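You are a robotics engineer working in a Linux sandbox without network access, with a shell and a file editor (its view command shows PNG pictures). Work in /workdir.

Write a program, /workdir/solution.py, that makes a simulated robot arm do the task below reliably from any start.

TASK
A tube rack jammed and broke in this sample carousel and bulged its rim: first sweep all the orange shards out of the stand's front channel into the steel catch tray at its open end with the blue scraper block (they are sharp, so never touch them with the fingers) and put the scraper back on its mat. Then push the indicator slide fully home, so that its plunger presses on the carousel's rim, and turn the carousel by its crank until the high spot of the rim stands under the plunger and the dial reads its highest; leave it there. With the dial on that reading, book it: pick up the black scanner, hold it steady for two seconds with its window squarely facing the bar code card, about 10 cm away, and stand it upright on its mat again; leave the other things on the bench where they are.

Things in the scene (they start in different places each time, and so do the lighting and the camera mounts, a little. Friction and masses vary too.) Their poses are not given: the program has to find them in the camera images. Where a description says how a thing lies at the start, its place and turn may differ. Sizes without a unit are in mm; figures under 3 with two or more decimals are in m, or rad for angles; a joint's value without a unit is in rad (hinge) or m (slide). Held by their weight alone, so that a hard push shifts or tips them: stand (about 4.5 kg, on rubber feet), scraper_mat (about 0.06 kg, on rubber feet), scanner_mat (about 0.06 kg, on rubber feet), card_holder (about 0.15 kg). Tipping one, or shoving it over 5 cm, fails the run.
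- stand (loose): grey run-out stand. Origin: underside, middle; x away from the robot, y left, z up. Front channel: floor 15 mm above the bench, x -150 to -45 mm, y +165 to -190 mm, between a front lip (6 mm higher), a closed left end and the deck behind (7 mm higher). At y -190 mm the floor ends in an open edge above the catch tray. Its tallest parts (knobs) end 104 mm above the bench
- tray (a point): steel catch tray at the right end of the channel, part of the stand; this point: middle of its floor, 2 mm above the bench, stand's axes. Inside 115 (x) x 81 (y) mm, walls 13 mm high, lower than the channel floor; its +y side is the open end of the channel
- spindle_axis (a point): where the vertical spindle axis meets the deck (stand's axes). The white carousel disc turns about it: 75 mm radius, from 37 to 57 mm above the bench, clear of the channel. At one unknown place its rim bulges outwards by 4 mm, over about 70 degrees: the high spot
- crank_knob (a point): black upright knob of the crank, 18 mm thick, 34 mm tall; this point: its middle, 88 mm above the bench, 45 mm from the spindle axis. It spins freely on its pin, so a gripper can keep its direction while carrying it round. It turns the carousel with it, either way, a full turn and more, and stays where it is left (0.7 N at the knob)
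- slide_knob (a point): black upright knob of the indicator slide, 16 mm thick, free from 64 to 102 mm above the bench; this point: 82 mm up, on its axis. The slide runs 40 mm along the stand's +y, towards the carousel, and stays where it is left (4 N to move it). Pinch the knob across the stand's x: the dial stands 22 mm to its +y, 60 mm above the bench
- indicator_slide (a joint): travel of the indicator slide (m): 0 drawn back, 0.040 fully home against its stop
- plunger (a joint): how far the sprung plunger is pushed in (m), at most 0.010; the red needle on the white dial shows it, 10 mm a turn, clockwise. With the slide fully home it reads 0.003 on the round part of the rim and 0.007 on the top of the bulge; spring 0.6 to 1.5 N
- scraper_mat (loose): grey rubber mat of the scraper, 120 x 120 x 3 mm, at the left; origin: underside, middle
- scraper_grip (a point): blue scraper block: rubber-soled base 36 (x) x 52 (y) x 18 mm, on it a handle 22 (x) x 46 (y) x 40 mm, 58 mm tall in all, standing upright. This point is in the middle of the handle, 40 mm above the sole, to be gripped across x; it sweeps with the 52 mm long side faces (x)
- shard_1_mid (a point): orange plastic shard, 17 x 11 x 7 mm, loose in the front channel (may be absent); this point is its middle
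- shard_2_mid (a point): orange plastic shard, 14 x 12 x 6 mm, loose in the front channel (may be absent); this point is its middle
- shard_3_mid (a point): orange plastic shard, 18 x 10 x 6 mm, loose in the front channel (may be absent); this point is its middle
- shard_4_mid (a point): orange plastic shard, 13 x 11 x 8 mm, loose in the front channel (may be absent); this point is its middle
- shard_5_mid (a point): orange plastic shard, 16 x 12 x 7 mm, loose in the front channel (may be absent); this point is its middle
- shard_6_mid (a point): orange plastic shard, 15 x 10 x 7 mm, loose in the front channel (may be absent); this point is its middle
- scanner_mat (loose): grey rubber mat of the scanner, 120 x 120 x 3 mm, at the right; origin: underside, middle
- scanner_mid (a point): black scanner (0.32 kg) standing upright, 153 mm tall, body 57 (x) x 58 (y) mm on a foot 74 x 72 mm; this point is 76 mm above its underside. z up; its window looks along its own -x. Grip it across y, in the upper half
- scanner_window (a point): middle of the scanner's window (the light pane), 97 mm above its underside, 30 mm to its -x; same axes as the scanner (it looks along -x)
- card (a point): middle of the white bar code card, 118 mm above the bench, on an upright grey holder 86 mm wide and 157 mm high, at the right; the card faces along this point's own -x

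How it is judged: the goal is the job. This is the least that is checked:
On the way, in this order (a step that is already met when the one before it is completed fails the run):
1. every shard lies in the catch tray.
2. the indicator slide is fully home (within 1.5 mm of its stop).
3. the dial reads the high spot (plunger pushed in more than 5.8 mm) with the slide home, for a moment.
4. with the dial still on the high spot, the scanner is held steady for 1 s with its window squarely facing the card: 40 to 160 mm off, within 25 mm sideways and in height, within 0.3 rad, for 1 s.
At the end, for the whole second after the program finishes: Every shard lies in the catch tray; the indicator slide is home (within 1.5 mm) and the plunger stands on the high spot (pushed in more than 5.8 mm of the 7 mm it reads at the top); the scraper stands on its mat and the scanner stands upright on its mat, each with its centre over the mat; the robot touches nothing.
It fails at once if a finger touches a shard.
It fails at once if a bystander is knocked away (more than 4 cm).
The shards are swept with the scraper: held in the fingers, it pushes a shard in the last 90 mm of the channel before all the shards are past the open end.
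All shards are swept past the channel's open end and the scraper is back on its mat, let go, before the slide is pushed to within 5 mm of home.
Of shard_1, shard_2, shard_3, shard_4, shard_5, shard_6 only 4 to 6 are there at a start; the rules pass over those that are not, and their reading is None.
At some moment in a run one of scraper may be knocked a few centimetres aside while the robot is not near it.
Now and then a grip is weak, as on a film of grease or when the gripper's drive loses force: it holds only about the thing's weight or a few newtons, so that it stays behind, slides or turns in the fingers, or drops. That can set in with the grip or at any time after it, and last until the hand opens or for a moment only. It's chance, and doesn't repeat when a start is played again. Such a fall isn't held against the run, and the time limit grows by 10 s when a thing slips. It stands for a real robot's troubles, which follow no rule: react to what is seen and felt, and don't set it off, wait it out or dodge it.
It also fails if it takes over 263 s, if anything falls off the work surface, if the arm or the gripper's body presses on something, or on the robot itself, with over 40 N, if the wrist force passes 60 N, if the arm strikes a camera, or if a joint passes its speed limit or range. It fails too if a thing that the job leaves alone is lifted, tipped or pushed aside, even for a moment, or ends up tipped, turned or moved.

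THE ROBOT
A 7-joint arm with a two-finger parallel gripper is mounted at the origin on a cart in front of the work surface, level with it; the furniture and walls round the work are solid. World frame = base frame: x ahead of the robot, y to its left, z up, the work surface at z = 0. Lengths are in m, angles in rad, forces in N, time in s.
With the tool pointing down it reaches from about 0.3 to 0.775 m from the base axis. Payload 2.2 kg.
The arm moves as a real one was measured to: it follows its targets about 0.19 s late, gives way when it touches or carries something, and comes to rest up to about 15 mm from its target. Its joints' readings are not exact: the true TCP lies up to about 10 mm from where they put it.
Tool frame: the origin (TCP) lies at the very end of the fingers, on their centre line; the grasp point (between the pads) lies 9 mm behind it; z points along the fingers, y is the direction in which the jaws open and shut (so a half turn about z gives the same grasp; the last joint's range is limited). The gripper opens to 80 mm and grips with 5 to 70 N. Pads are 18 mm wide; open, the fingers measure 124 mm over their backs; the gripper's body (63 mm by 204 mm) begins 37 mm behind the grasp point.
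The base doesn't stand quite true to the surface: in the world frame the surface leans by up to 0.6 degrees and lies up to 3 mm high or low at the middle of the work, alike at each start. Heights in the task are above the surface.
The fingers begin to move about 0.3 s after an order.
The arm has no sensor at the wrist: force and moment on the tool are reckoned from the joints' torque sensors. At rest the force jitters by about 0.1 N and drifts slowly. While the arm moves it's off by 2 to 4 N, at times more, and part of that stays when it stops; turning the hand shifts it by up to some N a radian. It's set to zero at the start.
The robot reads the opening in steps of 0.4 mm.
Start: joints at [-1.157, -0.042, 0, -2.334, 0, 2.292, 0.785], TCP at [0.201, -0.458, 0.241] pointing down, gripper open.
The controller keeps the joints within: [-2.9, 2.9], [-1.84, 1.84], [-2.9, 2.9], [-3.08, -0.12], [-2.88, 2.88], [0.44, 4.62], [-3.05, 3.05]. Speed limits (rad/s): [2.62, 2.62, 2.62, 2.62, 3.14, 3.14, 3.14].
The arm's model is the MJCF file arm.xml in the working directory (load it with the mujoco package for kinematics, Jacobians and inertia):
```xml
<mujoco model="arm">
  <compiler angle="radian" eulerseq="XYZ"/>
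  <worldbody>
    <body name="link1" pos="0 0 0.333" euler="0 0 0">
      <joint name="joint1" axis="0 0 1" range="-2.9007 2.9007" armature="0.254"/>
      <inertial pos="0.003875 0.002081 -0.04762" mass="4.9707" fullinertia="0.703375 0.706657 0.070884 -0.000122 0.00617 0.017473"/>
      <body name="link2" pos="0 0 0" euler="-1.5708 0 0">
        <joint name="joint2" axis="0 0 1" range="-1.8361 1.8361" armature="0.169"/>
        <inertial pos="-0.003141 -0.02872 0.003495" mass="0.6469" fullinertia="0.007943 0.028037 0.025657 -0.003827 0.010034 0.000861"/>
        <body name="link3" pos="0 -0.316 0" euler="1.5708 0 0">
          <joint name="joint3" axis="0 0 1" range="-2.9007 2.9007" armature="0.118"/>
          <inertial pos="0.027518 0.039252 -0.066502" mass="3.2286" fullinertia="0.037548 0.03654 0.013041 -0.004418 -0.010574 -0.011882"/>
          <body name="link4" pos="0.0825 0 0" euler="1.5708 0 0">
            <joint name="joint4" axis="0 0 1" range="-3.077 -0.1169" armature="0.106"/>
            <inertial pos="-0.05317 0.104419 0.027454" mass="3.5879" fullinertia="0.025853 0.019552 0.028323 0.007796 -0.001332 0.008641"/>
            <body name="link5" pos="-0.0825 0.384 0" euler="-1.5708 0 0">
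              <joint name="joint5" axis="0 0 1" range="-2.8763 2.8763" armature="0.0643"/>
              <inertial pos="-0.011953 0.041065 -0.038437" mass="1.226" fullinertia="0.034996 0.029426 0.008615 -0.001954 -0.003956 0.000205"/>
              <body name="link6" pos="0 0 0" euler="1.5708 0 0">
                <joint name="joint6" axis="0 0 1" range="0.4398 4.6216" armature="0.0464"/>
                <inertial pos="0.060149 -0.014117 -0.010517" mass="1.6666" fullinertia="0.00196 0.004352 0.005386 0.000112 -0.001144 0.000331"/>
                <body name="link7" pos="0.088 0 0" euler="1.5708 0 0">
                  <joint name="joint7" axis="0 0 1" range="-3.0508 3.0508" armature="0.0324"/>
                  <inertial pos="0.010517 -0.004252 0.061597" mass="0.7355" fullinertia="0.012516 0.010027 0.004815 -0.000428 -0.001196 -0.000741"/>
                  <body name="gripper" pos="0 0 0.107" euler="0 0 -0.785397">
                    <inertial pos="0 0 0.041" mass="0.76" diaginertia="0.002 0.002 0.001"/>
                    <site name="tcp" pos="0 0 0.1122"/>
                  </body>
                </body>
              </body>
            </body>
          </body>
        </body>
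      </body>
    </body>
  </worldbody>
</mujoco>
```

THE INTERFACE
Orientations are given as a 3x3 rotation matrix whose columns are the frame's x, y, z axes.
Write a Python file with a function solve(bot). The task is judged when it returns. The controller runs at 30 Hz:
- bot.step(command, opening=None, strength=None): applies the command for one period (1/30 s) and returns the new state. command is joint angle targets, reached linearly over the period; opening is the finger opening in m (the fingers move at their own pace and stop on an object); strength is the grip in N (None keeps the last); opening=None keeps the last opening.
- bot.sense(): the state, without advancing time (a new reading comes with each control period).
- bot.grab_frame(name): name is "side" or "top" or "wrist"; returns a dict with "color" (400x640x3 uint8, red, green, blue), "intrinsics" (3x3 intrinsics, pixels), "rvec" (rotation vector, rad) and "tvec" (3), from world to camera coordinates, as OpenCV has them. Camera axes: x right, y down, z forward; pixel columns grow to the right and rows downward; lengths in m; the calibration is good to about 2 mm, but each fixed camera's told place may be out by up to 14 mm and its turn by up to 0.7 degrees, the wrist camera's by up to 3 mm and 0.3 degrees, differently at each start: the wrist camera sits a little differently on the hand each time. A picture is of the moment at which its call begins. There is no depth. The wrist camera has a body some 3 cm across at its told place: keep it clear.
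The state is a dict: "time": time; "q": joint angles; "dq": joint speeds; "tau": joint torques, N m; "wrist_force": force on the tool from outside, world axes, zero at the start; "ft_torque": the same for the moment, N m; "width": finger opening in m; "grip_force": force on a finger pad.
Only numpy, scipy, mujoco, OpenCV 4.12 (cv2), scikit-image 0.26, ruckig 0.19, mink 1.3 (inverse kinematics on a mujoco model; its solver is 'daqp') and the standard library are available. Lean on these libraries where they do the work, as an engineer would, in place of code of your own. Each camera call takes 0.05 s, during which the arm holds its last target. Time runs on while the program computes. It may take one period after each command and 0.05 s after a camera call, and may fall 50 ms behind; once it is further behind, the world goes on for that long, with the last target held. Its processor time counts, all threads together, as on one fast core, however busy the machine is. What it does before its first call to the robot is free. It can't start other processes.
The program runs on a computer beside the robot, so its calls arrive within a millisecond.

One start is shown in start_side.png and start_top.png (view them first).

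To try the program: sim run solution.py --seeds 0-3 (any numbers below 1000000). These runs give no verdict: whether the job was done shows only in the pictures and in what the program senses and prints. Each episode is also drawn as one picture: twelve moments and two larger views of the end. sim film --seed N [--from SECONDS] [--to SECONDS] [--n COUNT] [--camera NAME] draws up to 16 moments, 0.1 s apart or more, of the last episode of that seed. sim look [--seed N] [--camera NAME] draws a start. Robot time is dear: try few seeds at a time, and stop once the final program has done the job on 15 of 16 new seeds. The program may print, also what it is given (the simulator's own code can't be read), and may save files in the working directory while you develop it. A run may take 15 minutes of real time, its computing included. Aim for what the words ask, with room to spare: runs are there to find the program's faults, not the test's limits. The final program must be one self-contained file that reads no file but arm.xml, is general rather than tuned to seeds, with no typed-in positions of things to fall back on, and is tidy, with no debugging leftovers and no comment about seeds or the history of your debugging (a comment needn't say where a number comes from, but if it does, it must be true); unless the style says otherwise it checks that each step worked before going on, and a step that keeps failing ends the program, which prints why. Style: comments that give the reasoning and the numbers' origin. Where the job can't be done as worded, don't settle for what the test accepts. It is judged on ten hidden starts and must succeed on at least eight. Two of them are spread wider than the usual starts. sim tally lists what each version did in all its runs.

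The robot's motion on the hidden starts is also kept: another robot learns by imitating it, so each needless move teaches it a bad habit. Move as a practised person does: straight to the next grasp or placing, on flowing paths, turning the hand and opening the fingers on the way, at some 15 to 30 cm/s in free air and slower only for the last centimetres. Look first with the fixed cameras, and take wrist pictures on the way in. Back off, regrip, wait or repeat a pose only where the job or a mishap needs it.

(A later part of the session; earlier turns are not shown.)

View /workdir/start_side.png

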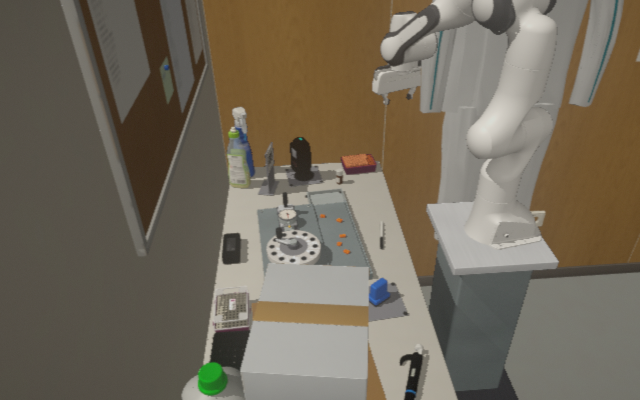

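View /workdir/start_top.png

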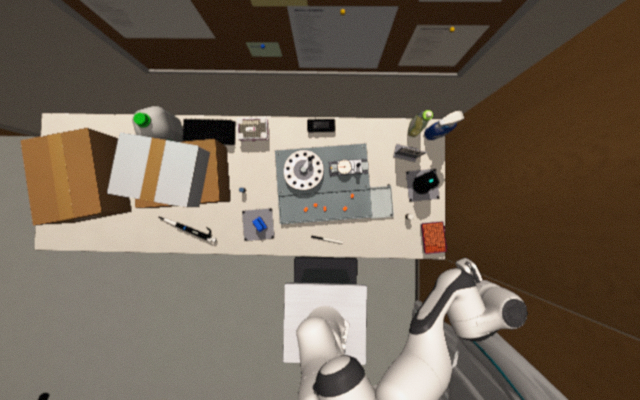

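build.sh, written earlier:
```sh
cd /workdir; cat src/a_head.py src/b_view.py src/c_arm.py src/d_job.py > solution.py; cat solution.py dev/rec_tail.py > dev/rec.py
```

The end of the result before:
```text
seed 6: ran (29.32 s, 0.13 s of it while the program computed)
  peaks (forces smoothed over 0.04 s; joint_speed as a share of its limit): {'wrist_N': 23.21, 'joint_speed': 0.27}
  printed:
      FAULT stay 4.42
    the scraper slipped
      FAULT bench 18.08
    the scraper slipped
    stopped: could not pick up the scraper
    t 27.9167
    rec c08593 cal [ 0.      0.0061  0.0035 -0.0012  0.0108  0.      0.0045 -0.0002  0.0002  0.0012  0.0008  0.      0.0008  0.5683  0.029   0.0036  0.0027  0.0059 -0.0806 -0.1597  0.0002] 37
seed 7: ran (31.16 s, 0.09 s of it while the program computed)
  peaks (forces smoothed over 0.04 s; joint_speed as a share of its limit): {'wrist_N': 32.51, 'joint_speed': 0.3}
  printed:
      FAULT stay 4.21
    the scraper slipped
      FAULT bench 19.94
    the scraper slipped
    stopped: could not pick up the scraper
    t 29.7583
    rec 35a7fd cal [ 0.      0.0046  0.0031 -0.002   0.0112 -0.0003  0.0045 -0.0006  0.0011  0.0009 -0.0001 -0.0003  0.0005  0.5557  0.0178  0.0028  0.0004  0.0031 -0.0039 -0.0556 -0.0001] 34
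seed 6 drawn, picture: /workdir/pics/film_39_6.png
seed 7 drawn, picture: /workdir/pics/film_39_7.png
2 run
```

```bash
cd /workdir && python dev/show.py c08593 17.8 25 && cp pics/w.png pics/w1.png && python dev/show.py 35a7fd 19.7 27 && python -c "
import cv2,numpy as np
cv2.imwrite('pics/w.png',np.vstack([cv2.imread('pics/w1.png'),cv2.imread('pics/w.png')]))"
```

View /workdir/pics/w.png

View /workdir/pics/p.png

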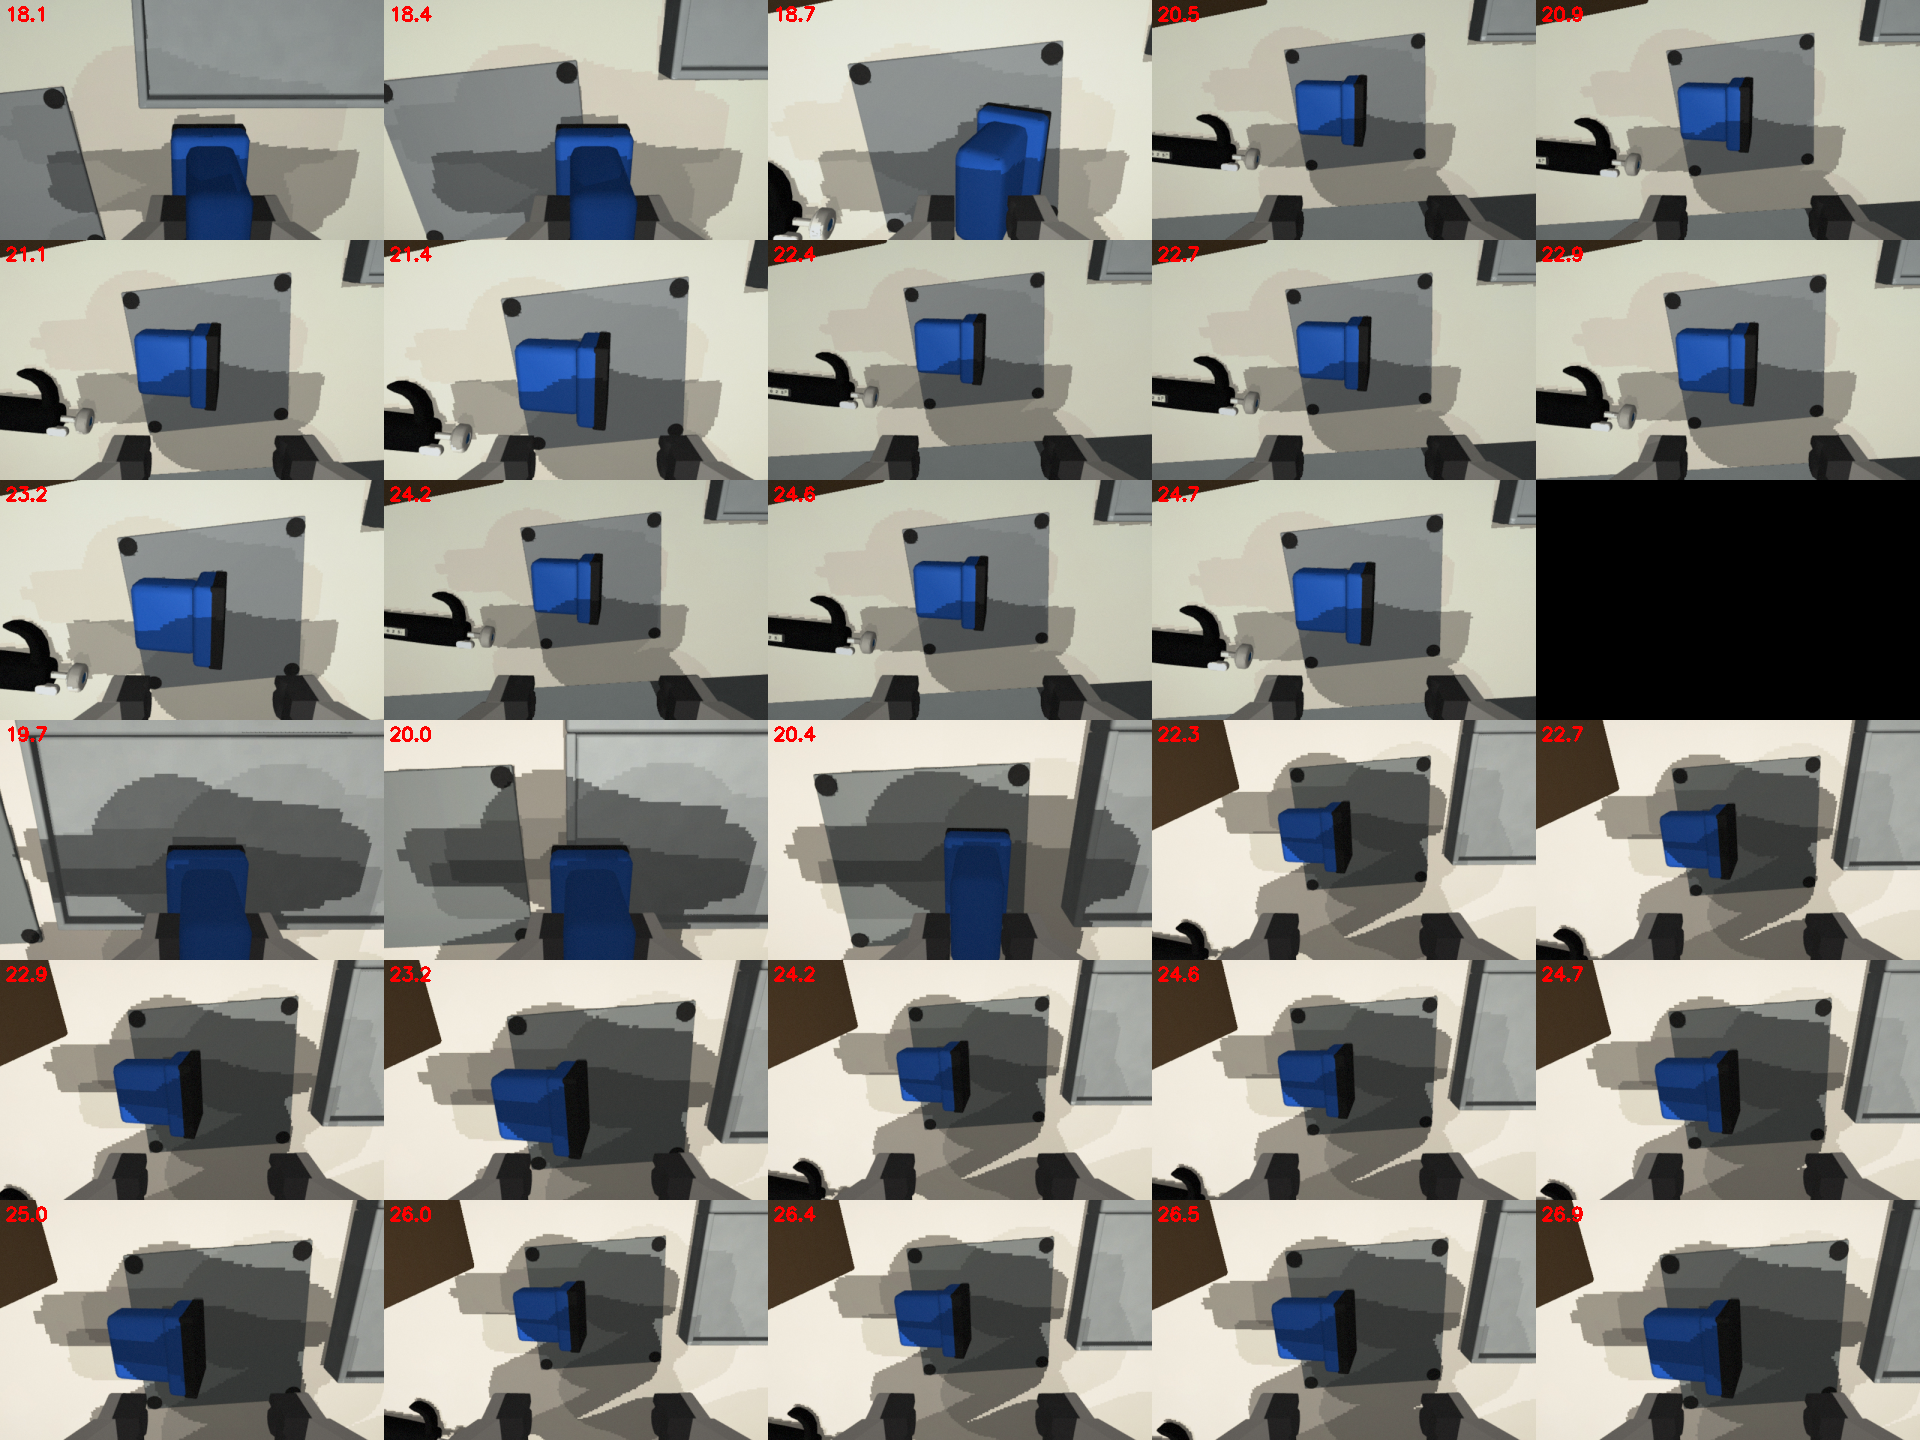

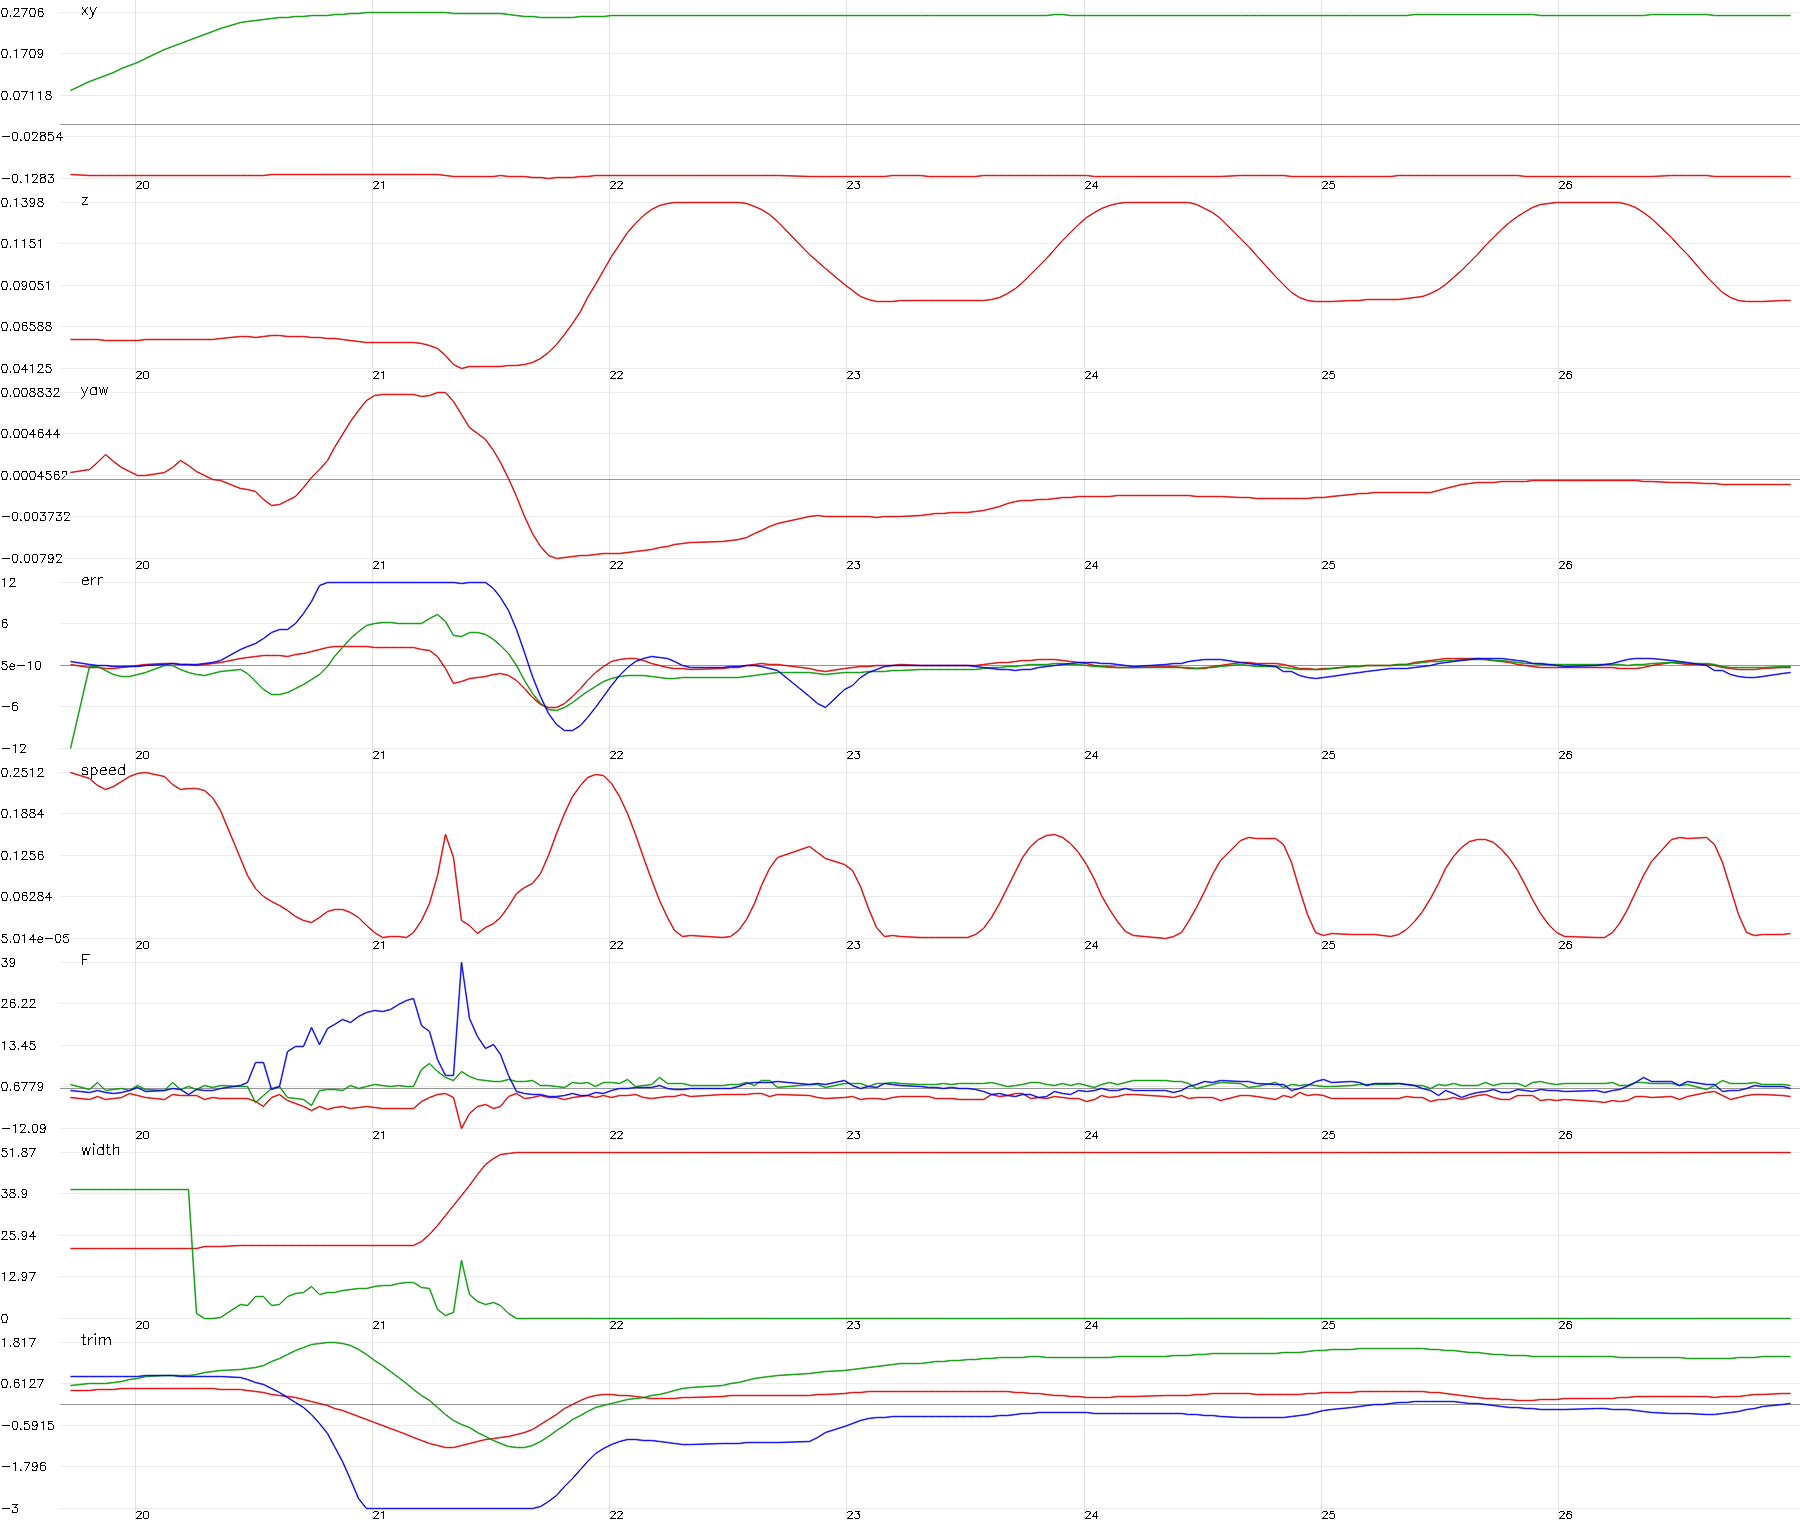

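```bash
cd /workdir && (cd dev && python - <<'E'
from ed import *
between('d_job.py','    def recover_scraper(self):','    def use_scraper','''    def recover_scraper(self):
        """After a slip, stop and take the block anew.

        Over the stand it is first stood on the channel's floor, clear of the walls. Beside the stand
        the ground is level: there it is just let go, as pressing on a leaning block would tip it.
        """
        arm = self.arm
        still_held, self.held_width = arm.state["width"] > SCRAPER_HANDLE[0] - 0.004, None
        arm.brake(0.2)
        arm.yielding, arm.push = np.zeros(3), np.zeros(3)
        x, y, height, yaw = arm.goal
        if still_held and gap_to_box(np.array([x, y]), STAND_PARTS[0]) < HALF_THICK:
            x, yaw = np.clip(x, *lane_limits(0.005)), 0.0
            y = np.clip(y, CHANNEL_Y[0] + HALF_THICK + 0.005, CHANNEL_Y[1] - HALF_THICK - 0.005)
            self.hop(self.scraper_pose(x, y), height, height, height)
        self.scraper = np.array([x, y, yaw])
        self.look_for_scraper()
        self.pick_scraper(OVER_KNOBS)
        self.note_shards(self.top_view())

''')
sub('d_job.py',('''            if self.held_width is not None and arm.state["width"] < self.held_width - 0.0025:
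                raise Slipped
''','''            if self.held_width is not None:
                self.check_grip()
'''),
('''    def sink(self, z,''','''    def check_grip(self):
        """The fingers close further as a thing slides out; their force fails before it does."""
        was_firm, self.firm = self.firm, self.arm.state["grip_force"] > 6
        if was_firm and not self.firm or self.arm.state["width"] < self.held_width - 0.0025:
            raise Slipped

    def sink(self, z,'''),
('''        self.held_width = widths[-1]
''','''        self.held_width, self.firm = widths[-1], True
'''),
('''        self.held_width, self.blade_offset, self.blade, self.pane = None, 0.0, None, None
''','''        self.held_width, self.firm = None, False
        self.blade_offset, self.blade, self.pane = 0.0, None, None
'''),
('''        if found is None:               # hidden by the arm, perhaps: go on to where it was last
            found = self.scraper
        self.scraper = found
''','''        if found is not None:           # if not, the arm may hide it: try where it was last
            self.scraper = found
'''),
('''raise Failure("could not pick up the scraper")''','''raise Failure("could not pick up the scraper: it is not standing upright and free")'''))
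E
) && sh dev/build.sh && cat > dev/t_tmp.py <<'E'
from util import *
import glob
for f in glob.glob('data/run_*.pkl'):
    L=pickle.load(open(f,'rb'))['log'];g=np.array([l['grip_force'] for l in L]);o=np.array([l['opening'] if l['opening'] is not None else 1 for l in L])
    segs=[];i=0
    while i<len(L):
        if o[i]==0:
            k=i
            while k<len(L) and o[k]==0:k+=1
            s=g[i:k];on=np.argmax(s>15);segs.append((round(L[i]['time'],1),round(s[on+1:].min(),1) if on+1<len(s) else None));i=k
        else:i+=1
    print(f,[(float(a),b and float(b)) for a,b in segs])
E
python dev/t_tmp.py; sed -i "/('stay',/d" dev/f1.py; cat dev/rec.py dev/f1.py > dev/recf.py; sim run dev/recf.py --seeds 6-7
```

```text
data/run_c08593.pkl [(4.0, np.float64(0.0)), (7.7, 13.3)]
data/run_35a7fd.pkl [(3.8, np.float64(0.0)), (7.5, 40.0)]
data/run_495bea.pkl [(3.7, 40.0), (17.7, 40.0), (21.5, 30.0), (26.3, 59.9)]
data/run_739b94.pkl [(4.2, 40.0), (20.6, 40.0), (24.5, 40.0), (27.9, 40.0), (31.4, 40.0)]
data/run_70e914.pkl [(4.1, 40.0), (19.5, 40.0), (23.2, 30.0), (28.6, 59.8), (38.6, 39.7)]
data/run_a33b1f.pkl [(5.8, 40.0), (21.4, 40.0), (25.1, 30.0), (30.3, 59.8)]
data/run_799514.pkl [(4.1, 40.0), (18.3, 40.0), (22.0, 30.0), (27.4, 59.8), (28.6, np.float64(0.0)), (31.1, 35.7), (35.0, 59.8)]
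data/run_83e327.pkl [(3.8, 40.0), (17.2, 40.0), (20.9, 30.0), (26.2, 59.8)]
data/run_a198ca.pkl [(4.0, 40.0), (19.2, 40.0), (23.0, 30.0), (28.6, 59.8), (29.8, np.float64(0.0)), (32.3, 58.1), (36.3, 59.8)]
data/run_78e5c3.pkl [(4.0, 39.7), (19.2, 40.0), (22.9, 30.0), (29.0, 59.8)]
seed 6: ran (42.18 s, 0.16 s of it while the program computed)
  peaks (forces smoothed over 0.04 s; joint_speed as a share of its limit): {'wrist_N': 17.93, 'joint_speed': 0.5}
  printed:
      FAULT bench 14.29
    the scraper slipped
    channel swept
    slide home: the dial reads 2.75 mm
    high spot: the dial reads 6.65 mm
      FAULT scan 32.24
    the scanner slipped
    reading booked
    job done
    t 40.6917
    rec c08593 cal [ 0.      0.0068  0.0046  0.0007  0.0123 -0.0036  0.0029 -0.0004 -0.0006  0.0012  0.0027 -0.0001  0.0007  0.5685  0.0305  0.0035  0.0024  0.0047 -0.0791 -0.1598  0.0002] 76
seed 7: ran (53.32 s, 0.2 s of it while the program computed)
  peaks (forces smoothed over 0.04 s; joint_speed as a share of its limit): {'wrist_N': 12.81, 'joint_speed': 0.52}
  printed:
      FAULT bench 16.18
    the scraper slipped
    channel swept
    the scraper is off its mat
    slide home: the dial reads 2.76 mm
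    high spot: the dial reads 6.69 mm
      FAULT scan 41.52
    the scanner slipped
    reading booked
    job done
    t 51.8167
    rec 35a7fd cal [ 0.      0.0083  0.0073  0.0015  0.0146 -0.0028  0.0027 -0.0002  0.001   0.0007  0.0027 -0.0007  0.      0.5568  0.0204  0.0021  0.0018  0.0038  0.0003 -0.0562  0.0001] 129
seed 6 drawn, picture: /workdir/pics/film_41_6.png
seed 7 drawn, picture: /workdir/pics/film_41_7.png
2 run
```

View /workdir/pics/film_41_7.png

```bash
cd /workdir && wc -l solution.py; awk 'length>110{print FILENAME": "FNR": "length}' solution.py; python - <<'E'
import ast,re,collections
s=open('solution.py').read();t=ast.parse(s)
names=collections.Counter(re.findall(r'[A-Za-z_]\w*',s))
for n in ast.walk(t):
    if isinstance(n,(ast.FunctionDef,ast.ClassDef)) and names[n.name]<2: print('unused',n.name)
    if isinstance(n,ast.Name) and isinstance(n.ctx,ast.Store) and names[n.id]<2: print('unused',n.id,n.lineno)
    if isinstance(n,ast.Attribute) and isinstance(n.ctx,ast.Store) and names[n.attr]<2: print('unused attr',n.attr)
for f in ast.walk(t):
    if isinstance(f,ast.FunctionDef):
        st={n.id for n in ast.walk(f) if isinstance(n,ast.Name) and isinstance(n.ctx,ast.Store)}|{a.arg for a in f.args.args};ld={n.id for n in ast.walk(f) if isinstance(n,ast.Name) and isinstance(n.ctx,ast.Load)}
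        if st-ld-{'_'}: print(f.name,st-ld)
E
sed -n '/^class Slipped/,$p' solution.py | sed -n '1,330p'
```

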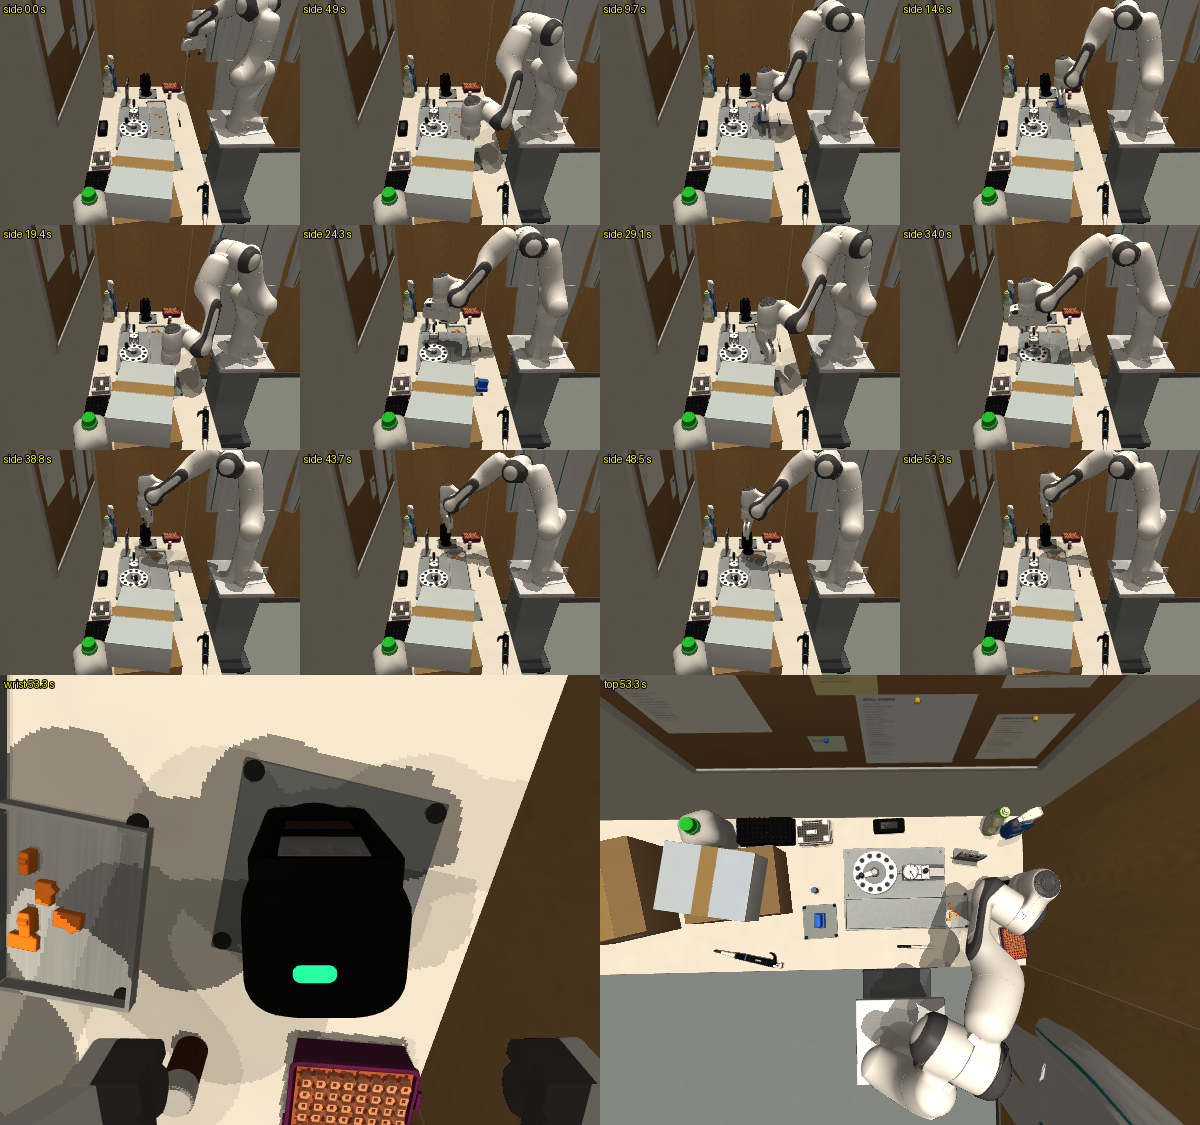

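```text
1486 solution.py
solution.py: 732: 111
unused attr current_position
unused attr target_position
unused attr max_velocity
unused attr max_acceleration
unused attr max_jerk
blobs {'_', 'count'}
pair_up {'expected'}
class Slipped(Exception):
    """The thing in the fingers has shifted or gone."""


class Job:
    LOOK_EVERY = 0.3                    # s; each picture holds the arm's target for 0.05 s

    def __init__(self, bot):
        self.bot = bot
        told = View.as_told(bot.grab_frame("top"))
        self.stand, phase = find_stand(told)
        top = told.seen_from(self.stand)
        self.calibration = Calibration(self.stand, phase)
        self.arm = Arm(bot, self.calibration)

        # The scraper is searched for left of the stand, the scanner and the card right of it (task).
        self.scraper = find_scraper(top, np.array([-0.10, 0.35, 0]), 0.27)
        self.scanner = find_scanner(top, np.array([0, -0.40, 0]), 0.30, MAT_Z)
        self.crank = find_crank(top)
        for name in ("scraper", "scanner", "crank"):
            if getattr(self, name) is None:
                raise Failure(f"the top camera does not show the {name}")
        self.mat, self.mat_score = match_outline(top, MAT_OUTLINE, (*self.scraper[:2], 0), MAT_SEARCH)
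        self.card, card_score = match_outline(top, HOLDER_OUTLINE, (0.12, -0.29, 0), (0.16, 0.18, 0.8))
        if self.mat_score < 0.25 or card_score < 0.45:
            raise Failure("the top camera does not show both the scraper's mat and the card holder")
        self.scanner_home = self.scanner
        self.slide = 0.0                # its travel; the wrist camera tells it on the way in
        self.shards, self.swept = [], False
        self.note_shards(top)
        self.rim = [np.empty((0, 2))]   # traces of the carousel's edge
        self.last_look = 0.0
        # What the fingers hold, and how it sat in them when they closed.
        self.held_width, self.firm = None, False
        self.blade_offset, self.blade, self.pane = 0.0, None, None

    # ---- moving and looking

    def top_view(self):
        """Taken relative to where this camera saw the stand, which cancels its mounting error."""
        return View.as_told(self.bot.grab_frame("top")).seen_from(self.stand)

    def wrist_view(self):
        self.last_look = self.arm.clock
        sensed = self.bot.sense()
        return self.calibration.observe(self.bot.grab_frame("wrist"), sensed)

    def play(self, until=None, look=None):
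        """Run the strokes up to a time, by default their end.

        `look` is given wrist pictures on the way. If it returns true, so does this, at once.
        """
        arm = self.arm
        while arm.clock < (arm.end if until is None else until):
            arm.tick()
            if self.held_width is not None:
                self.check_grip()
            # Being 30 mm off the plan takes about 25 N, well short of the force limits.
            if arm.held_back > 0.030:
                raise Failure("the hand has run into something")
            if look and arm.clock >= self.last_look + self.LOOK_EVERY and look(self.wrist_view()):
                return True
        return False

    def check_grip(self):
        """The fingers close further as a thing slides out; their force fails before it does."""
        was_firm, self.firm = self.firm, self.arm.state["grip_force"] > 6
        if was_firm and not self.firm or self.arm.state["width"] < self.held_width - 0.0025:
            raise Slipped

    def sink(self, z, enter_z, arrival, earliest=0.0):
        """Plan the way down to z, so as not to pass `enter_z` before `arrival`; returns when it does."""
        drop = self.arm.goal[2] - z
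        if drop <= 0:
            return arrival
        stroke = Stroke([0, 0, -drop, 0], 0.15)
        lead = stroke.time_to(np.clip((self.arm.goal[2] - enter_z) / drop, 0, 1))
        return self.arm.add(stroke, max(arrival - lead, earliest)).start + lead

    def hop(self, goal, travel_z, leave_z, enter_z, bow=(0, 0), speed=FREE_SPEED):
        """Plan one flowing move up, across and down; returns the time at which it is over the goal.

        The hand sets off sideways once above `leave_z`, and is over the goal before it sinks below
        `enter_z`. `bow` bends the way sideways by that much at its middle.
        """
        arm = self.arm
        start, depart, risen = arm.goal, arm.clock, arm.clock
        if travel_z > start[2]:
            rise = arm.move(z=travel_z, speed=0.2)
            depart += rise.time_to((leave_z - start[2]) / rise.shift[2]) if leave_z > start[2] else 0
            risen = rise.end - 0.2
        shift = (goal - start) * [1, 1, 0, 1]
        across = arm.add(Stroke.bowed(shift, bow, speed), depart)
        arrival = across.start + across.time_to(1 - 0.002 / max(np.linalg.norm(shift[:2]), 0.004))
        return self.sink(goal[2], enter_z, arrival, risen)

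    def home_in(self, arrival, enter_z, locate):
        """Finish a hop to a grasp, steering by what `locate` makes of the wrist pictures.

        Returns whether the thing was seen and nothing is in the way, just in time to order the
        fingers shut so that they start to move as the hand arrives.
        """
        arm = self.arm

        def look(view):
            nonlocal arrival
            grasp = locate(view)
            if grasp is None:
                return False
            ready = arm.steer(np.r_[grasp[:2], arm.goal[2], grasp[3]], arrival)
            if ready > arrival + 0.05 or abs(grasp[2] - arm.goal[2]) > 0.002:
                arm.brake(0.2, only_height=True)        # hold the height until the hand is lined up
                arrival = self.sink(grasp[2], enter_z, max(ready, arrival))
            return True

        if not (self.play(arrival - 0.15, look) or look(self.wrist_view())):
            arm.brake(0.2, only_height=True)            # not seen yet: go no lower, keep looking
            if not self.play(arm.end + self.LOOK_EVERY, look):
                return False
        while self.play(arrival, look):
            pass
        self.play(arm.end - FINGER_DELAY - 0.1)
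        return arm.held_back < 0.006

    def close(self, strength, width):
        """Close the fingers; true if they come to rest on something of about this width."""
        arm = self.arm
        arm.grip(0.0, strength)
        start, widths, give_up = arm.state["width"], deque(maxlen=4), arm.clock + 2.0
        while arm.clock < give_up:
            arm.tick()
            if arm.held_back > 0.008:   # the hand has landed on something: take the load off it
                arm.brake(0.1)
                arm.move(z=arm.pose[2])
                return False
            widths.append(arm.state["width"])
            at_rest = widths[-1] < start - 0.002 and np.ptp(widths) < 0.0005
            gripping = arm.state["grip_force"] > 0.8 * strength and abs(widths[-1] - width) < 0.002
            if at_rest or gripping:
                break
        if abs(widths[-1] - width) > 0.006:
            return False
        self.held_width, self.firm = widths[-1], True
        return True

    def let_go(self, opening):
        """Finish the motion and open the fingers; returns as soon as they are clear of the thing."""
        arm = self.arm
        self.held_width = None
        self.play(arm.end - FINGER_DELAY + 0.08)
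        clear, give_up = min(arm.state["width"] + 0.008, opening - 0.002), arm.clock + 1.5
        arm.grip(opening)
        arm.push = np.zeros(3)
        while arm.state["width"] < clear and arm.clock < give_up:
            arm.tick()
        arm.yielding = np.zeros(3)

    def rise_to(self, z):
        self.arm.move(z=max(self.arm.goal[2], z), speed=0.2)
        self.play()

    # ---- the shards

    def note_shards(self, view, last_y=CHANNEL_Y[0]):
        """Add what this picture shows to the list of shards; a whole wrist sighting is the best."""
        if self.swept:
            return
        # The top camera is too coarse to tell the floor's last 12 mm from the tray.
        for patch, points in find_shards(view, last_y + (0 if view.from_wrist else 0.012)):
            others = [s for s in self.shards if np.linalg.norm(s.mean(axis=0) - points.mean(axis=0)) > 0.011]
            if len(others) == len(self.shards) or view.from_wrist and in_clear_sight(patch).all():
                self.shards = others + [points]

    def note_mat(self, top):
        """A knock on the scraper can drag its mat along. For a picture taken with the arm at the right."""
        pose, score = match_outline(top, MAT_OUTLINE, self.mat, MAT_SEARCH)
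        if score > 0.75 * self.mat_score:
            self.mat = pose

    def off_mat_middle(self, xy):
        """How far a place is from the middle of the scraper's mat: the larger of x and y on the mat."""
        return np.abs((np.asarray(xy[:2]) - self.mat[:2]) @ rot_z(self.mat[2])[:2, :2]).max()

    def scraper_ground(self, xy):
        return FLOOR_Z if in_channel(xy) else MAT_Z if self.off_mat_middle(xy) < 0.075 else 0.0

    def pick_scraper(self, travel_z):
        arm, far = self.arm, True

        def grasp():
            x, y, yaw = self.scraper
            return np.array([x, y, self.scraper_ground(self.scraper) + SCRAPER_GRIP_Z, yaw])

        def locate(view):
            nonlocal far
            if not self.calibration.marks_used:
                return None
            self.note_shards(view)
            self.rim.append(trace_rim(view))
            found = find_scraper(view, self.scraper, 0.15)
            if found is None and far and np.linalg.norm(arm.pose[:2] - self.scraper[:2]) < 0.27:
                # It may have been knocked aside meanwhile: check while the arm does not yet hide it.
                far, found = False, find_scraper(self.top_view(), self.scraper, 0.15)
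                if found is not None and np.linalg.norm(found[:2] - self.scraper[:2]) < 0.010:
                    found = None
            if found is None:
                return None
            self.scraper = found
            return grasp()

        for _ in range(TRIES):
            arm.grip(OPENING)
            bow = np.zeros(2)
            if not self.calibration.marks_used:
                # Swing round the base, over the channel, where the wrist camera sees the stand's marks.
                bow[0] = CHANNEL_X[1] - (arm.goal[0] + self.scraper[0]) / 2
            enter_z = self.scraper_ground(self.scraper) + SCRAPER_HANDLE[2] + 0.015
            arrival = self.hop(grasp(), travel_z, CLEAR_OF_KNOBS, enter_z, bow)
            if self.home_in(arrival, enter_z, locate) and self.close(40, SCRAPER_HANDLE[0]):
                # The pads centre the block between them, but leave it where it is along its length.
                view, pose = self.wrist_view(), arm.pose
                self.blade = blade_end(view)
                if self.blade is not None:
                    end = view.on_plane(self.blade, pose[2] - SCRAPER_GRIP_Z + SOLE)
                    self.blade_offset = (end - pose[:2]) @ heading(pose[3]) - HALF_BLADE
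                    return
            self.look_for_scraper()
        raise Failure("could not pick up the scraper: it is not standing upright and free")

    def look_for_scraper(self):
        """Let go, rise straight up and find the scraper anew."""
        self.let_go(OPENING)
        self.rise_to(OVER_KNOBS)
        if not self.calibration.marks_used:
            self.survey_carousel()
        near = self.arm.pose[[0, 1, 3]]
        found = find_scraper(self.wrist_view(), near, 0.2)
        if found is None:
            found = find_scraper(self.top_view(), near, 0.45)
        if found is not None:           # if not, the arm may hide it: try where it was last
            self.scraper = found

    def check_scraper(self, view):
        """Held firmly, the block's end creeps by up to 4 rows (measured); 7 are a slip of 2 to 5 mm."""
        end = blade_end(view)
        if end is None or abs(end[1] - self.blade[1]) > 7:
            raise Slipped

    def scraper_pose(self, x, y):
        """The hand's pose that stands the scraper here, square to the channel."""
        return np.array([x - self.blade_offset, y, self.scraper_ground((x, y)) + SCRAPER_GRIP_Z - 0.0005, 0])

    def carry_scraper(self):
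        """Take the scraper behind the shards that are left, or to its mat if there are none.

        The pictures on the way may show more shards, so the goal can still change. Returns the
        lane, or None at the mat.
        """
        arm = self.arm

        def plan():
            if not self.shards:
                return None, self.scraper_pose(*self.mat[:2])
            x, y = plan_lane(self.shards)
            return x, self.scraper_pose(np.clip(x, *lane_limits(0.005)), y)     # land clear of the walls

        def look(view):
            self.check_scraper(view)
            self.note_shards(view)
            return np.linalg.norm(plan()[1] - arm.goal) > 0.004

        arm.yielding, arm.push = np.zeros(3), np.zeros(3)
        lane, goal = plan()
        carry_z = SCRAPER_CARRY_Z
        if self.swept:                  # only back onto the mat: no walls to cross
            carry_z = goal[2] + 0.015
        clear_z = carry_z - 0.006
        arrival = self.hop(goal, carry_z, clear_z, clear_z, speed=0.24)
        while self.play(arrival, look):
            lane, goal = plan()
            if np.linalg.norm(goal - arm.goal) < 0.008 + 0.04 * (arrival - arm.clock):
                arm.steer(goal, arrival)
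            else:
                arm.brake()
                arrival = self.hop(goal, carry_z, clear_z, clear_z, speed=0.24)
        return lane

    def sweep_lane(self, x):
        """From the landing, push along the lane until the blade is 14 mm past the open edge."""
        arm = self.arm
        self.play(arm.end - 0.15)
        # Let the floor set the height, under a light 2 N, so that no shard gets under the sole.
        arm.yielding, arm.push = np.array([0, 0, 1]), np.array([0, 0, -2.0])
        arm.move(x=x - self.blade_offset)
        arm.move(y=CHANNEL_Y[0] + HALF_THICK - 0.014, speed=0.13)
        self.shards = [s for s in self.shards if np.abs(s[:, 0] - x).min() > HALF_BLADE + 0.008]

        def look(view):
            self.check_scraper(view)
            self.note_shards(view, arm.pose[1] + HALF_THICK)    # those that it has left behind

        self.play(arm.end - 0.15, look)
        top = self.top_view()
        self.note_shards(top)
        if not self.shards:
            self.note_mat(top)

    def recover_scraper(self):
        """After a slip, stop and take the block anew.

        Over the stand it is first stood on the channel's floor, clear of the walls. Beside the stand
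        the ground is level: there it is just let go, as pressing on a leaning block would tip it.
        """
        arm = self.arm
        still_held, self.held_width = arm.state["width"] > SCRAPER_HANDLE[0] - 0.004, None
        arm.brake(0.2)
        arm.yielding, arm.push = np.zeros(3), np.zeros(3)
        x, y, height, yaw = arm.goal
        if still_held and gap_to_box(np.array([x, y]), STAND_PARTS[0]) < HALF_THICK:
            x, yaw = np.clip(x, *lane_limits(0.005)), 0.0
            y = np.clip(y, CHANNEL_Y[0] + HALF_THICK + 0.005, CHANNEL_Y[1] - HALF_THICK - 0.005)
            self.hop(self.scraper_pose(x, y), height, height, height)
        self.scraper = np.array([x, y, yaw])
        self.look_for_scraper()
        self.pick_scraper(OVER_KNOBS)
        self.note_shards(self.top_view())

    def use_scraper(self, travel_z):
        """Fetch the scraper, sweep until no shard is left in the channel, and stand it on its mat."""
        self.pick_scraper(travel_z)
```

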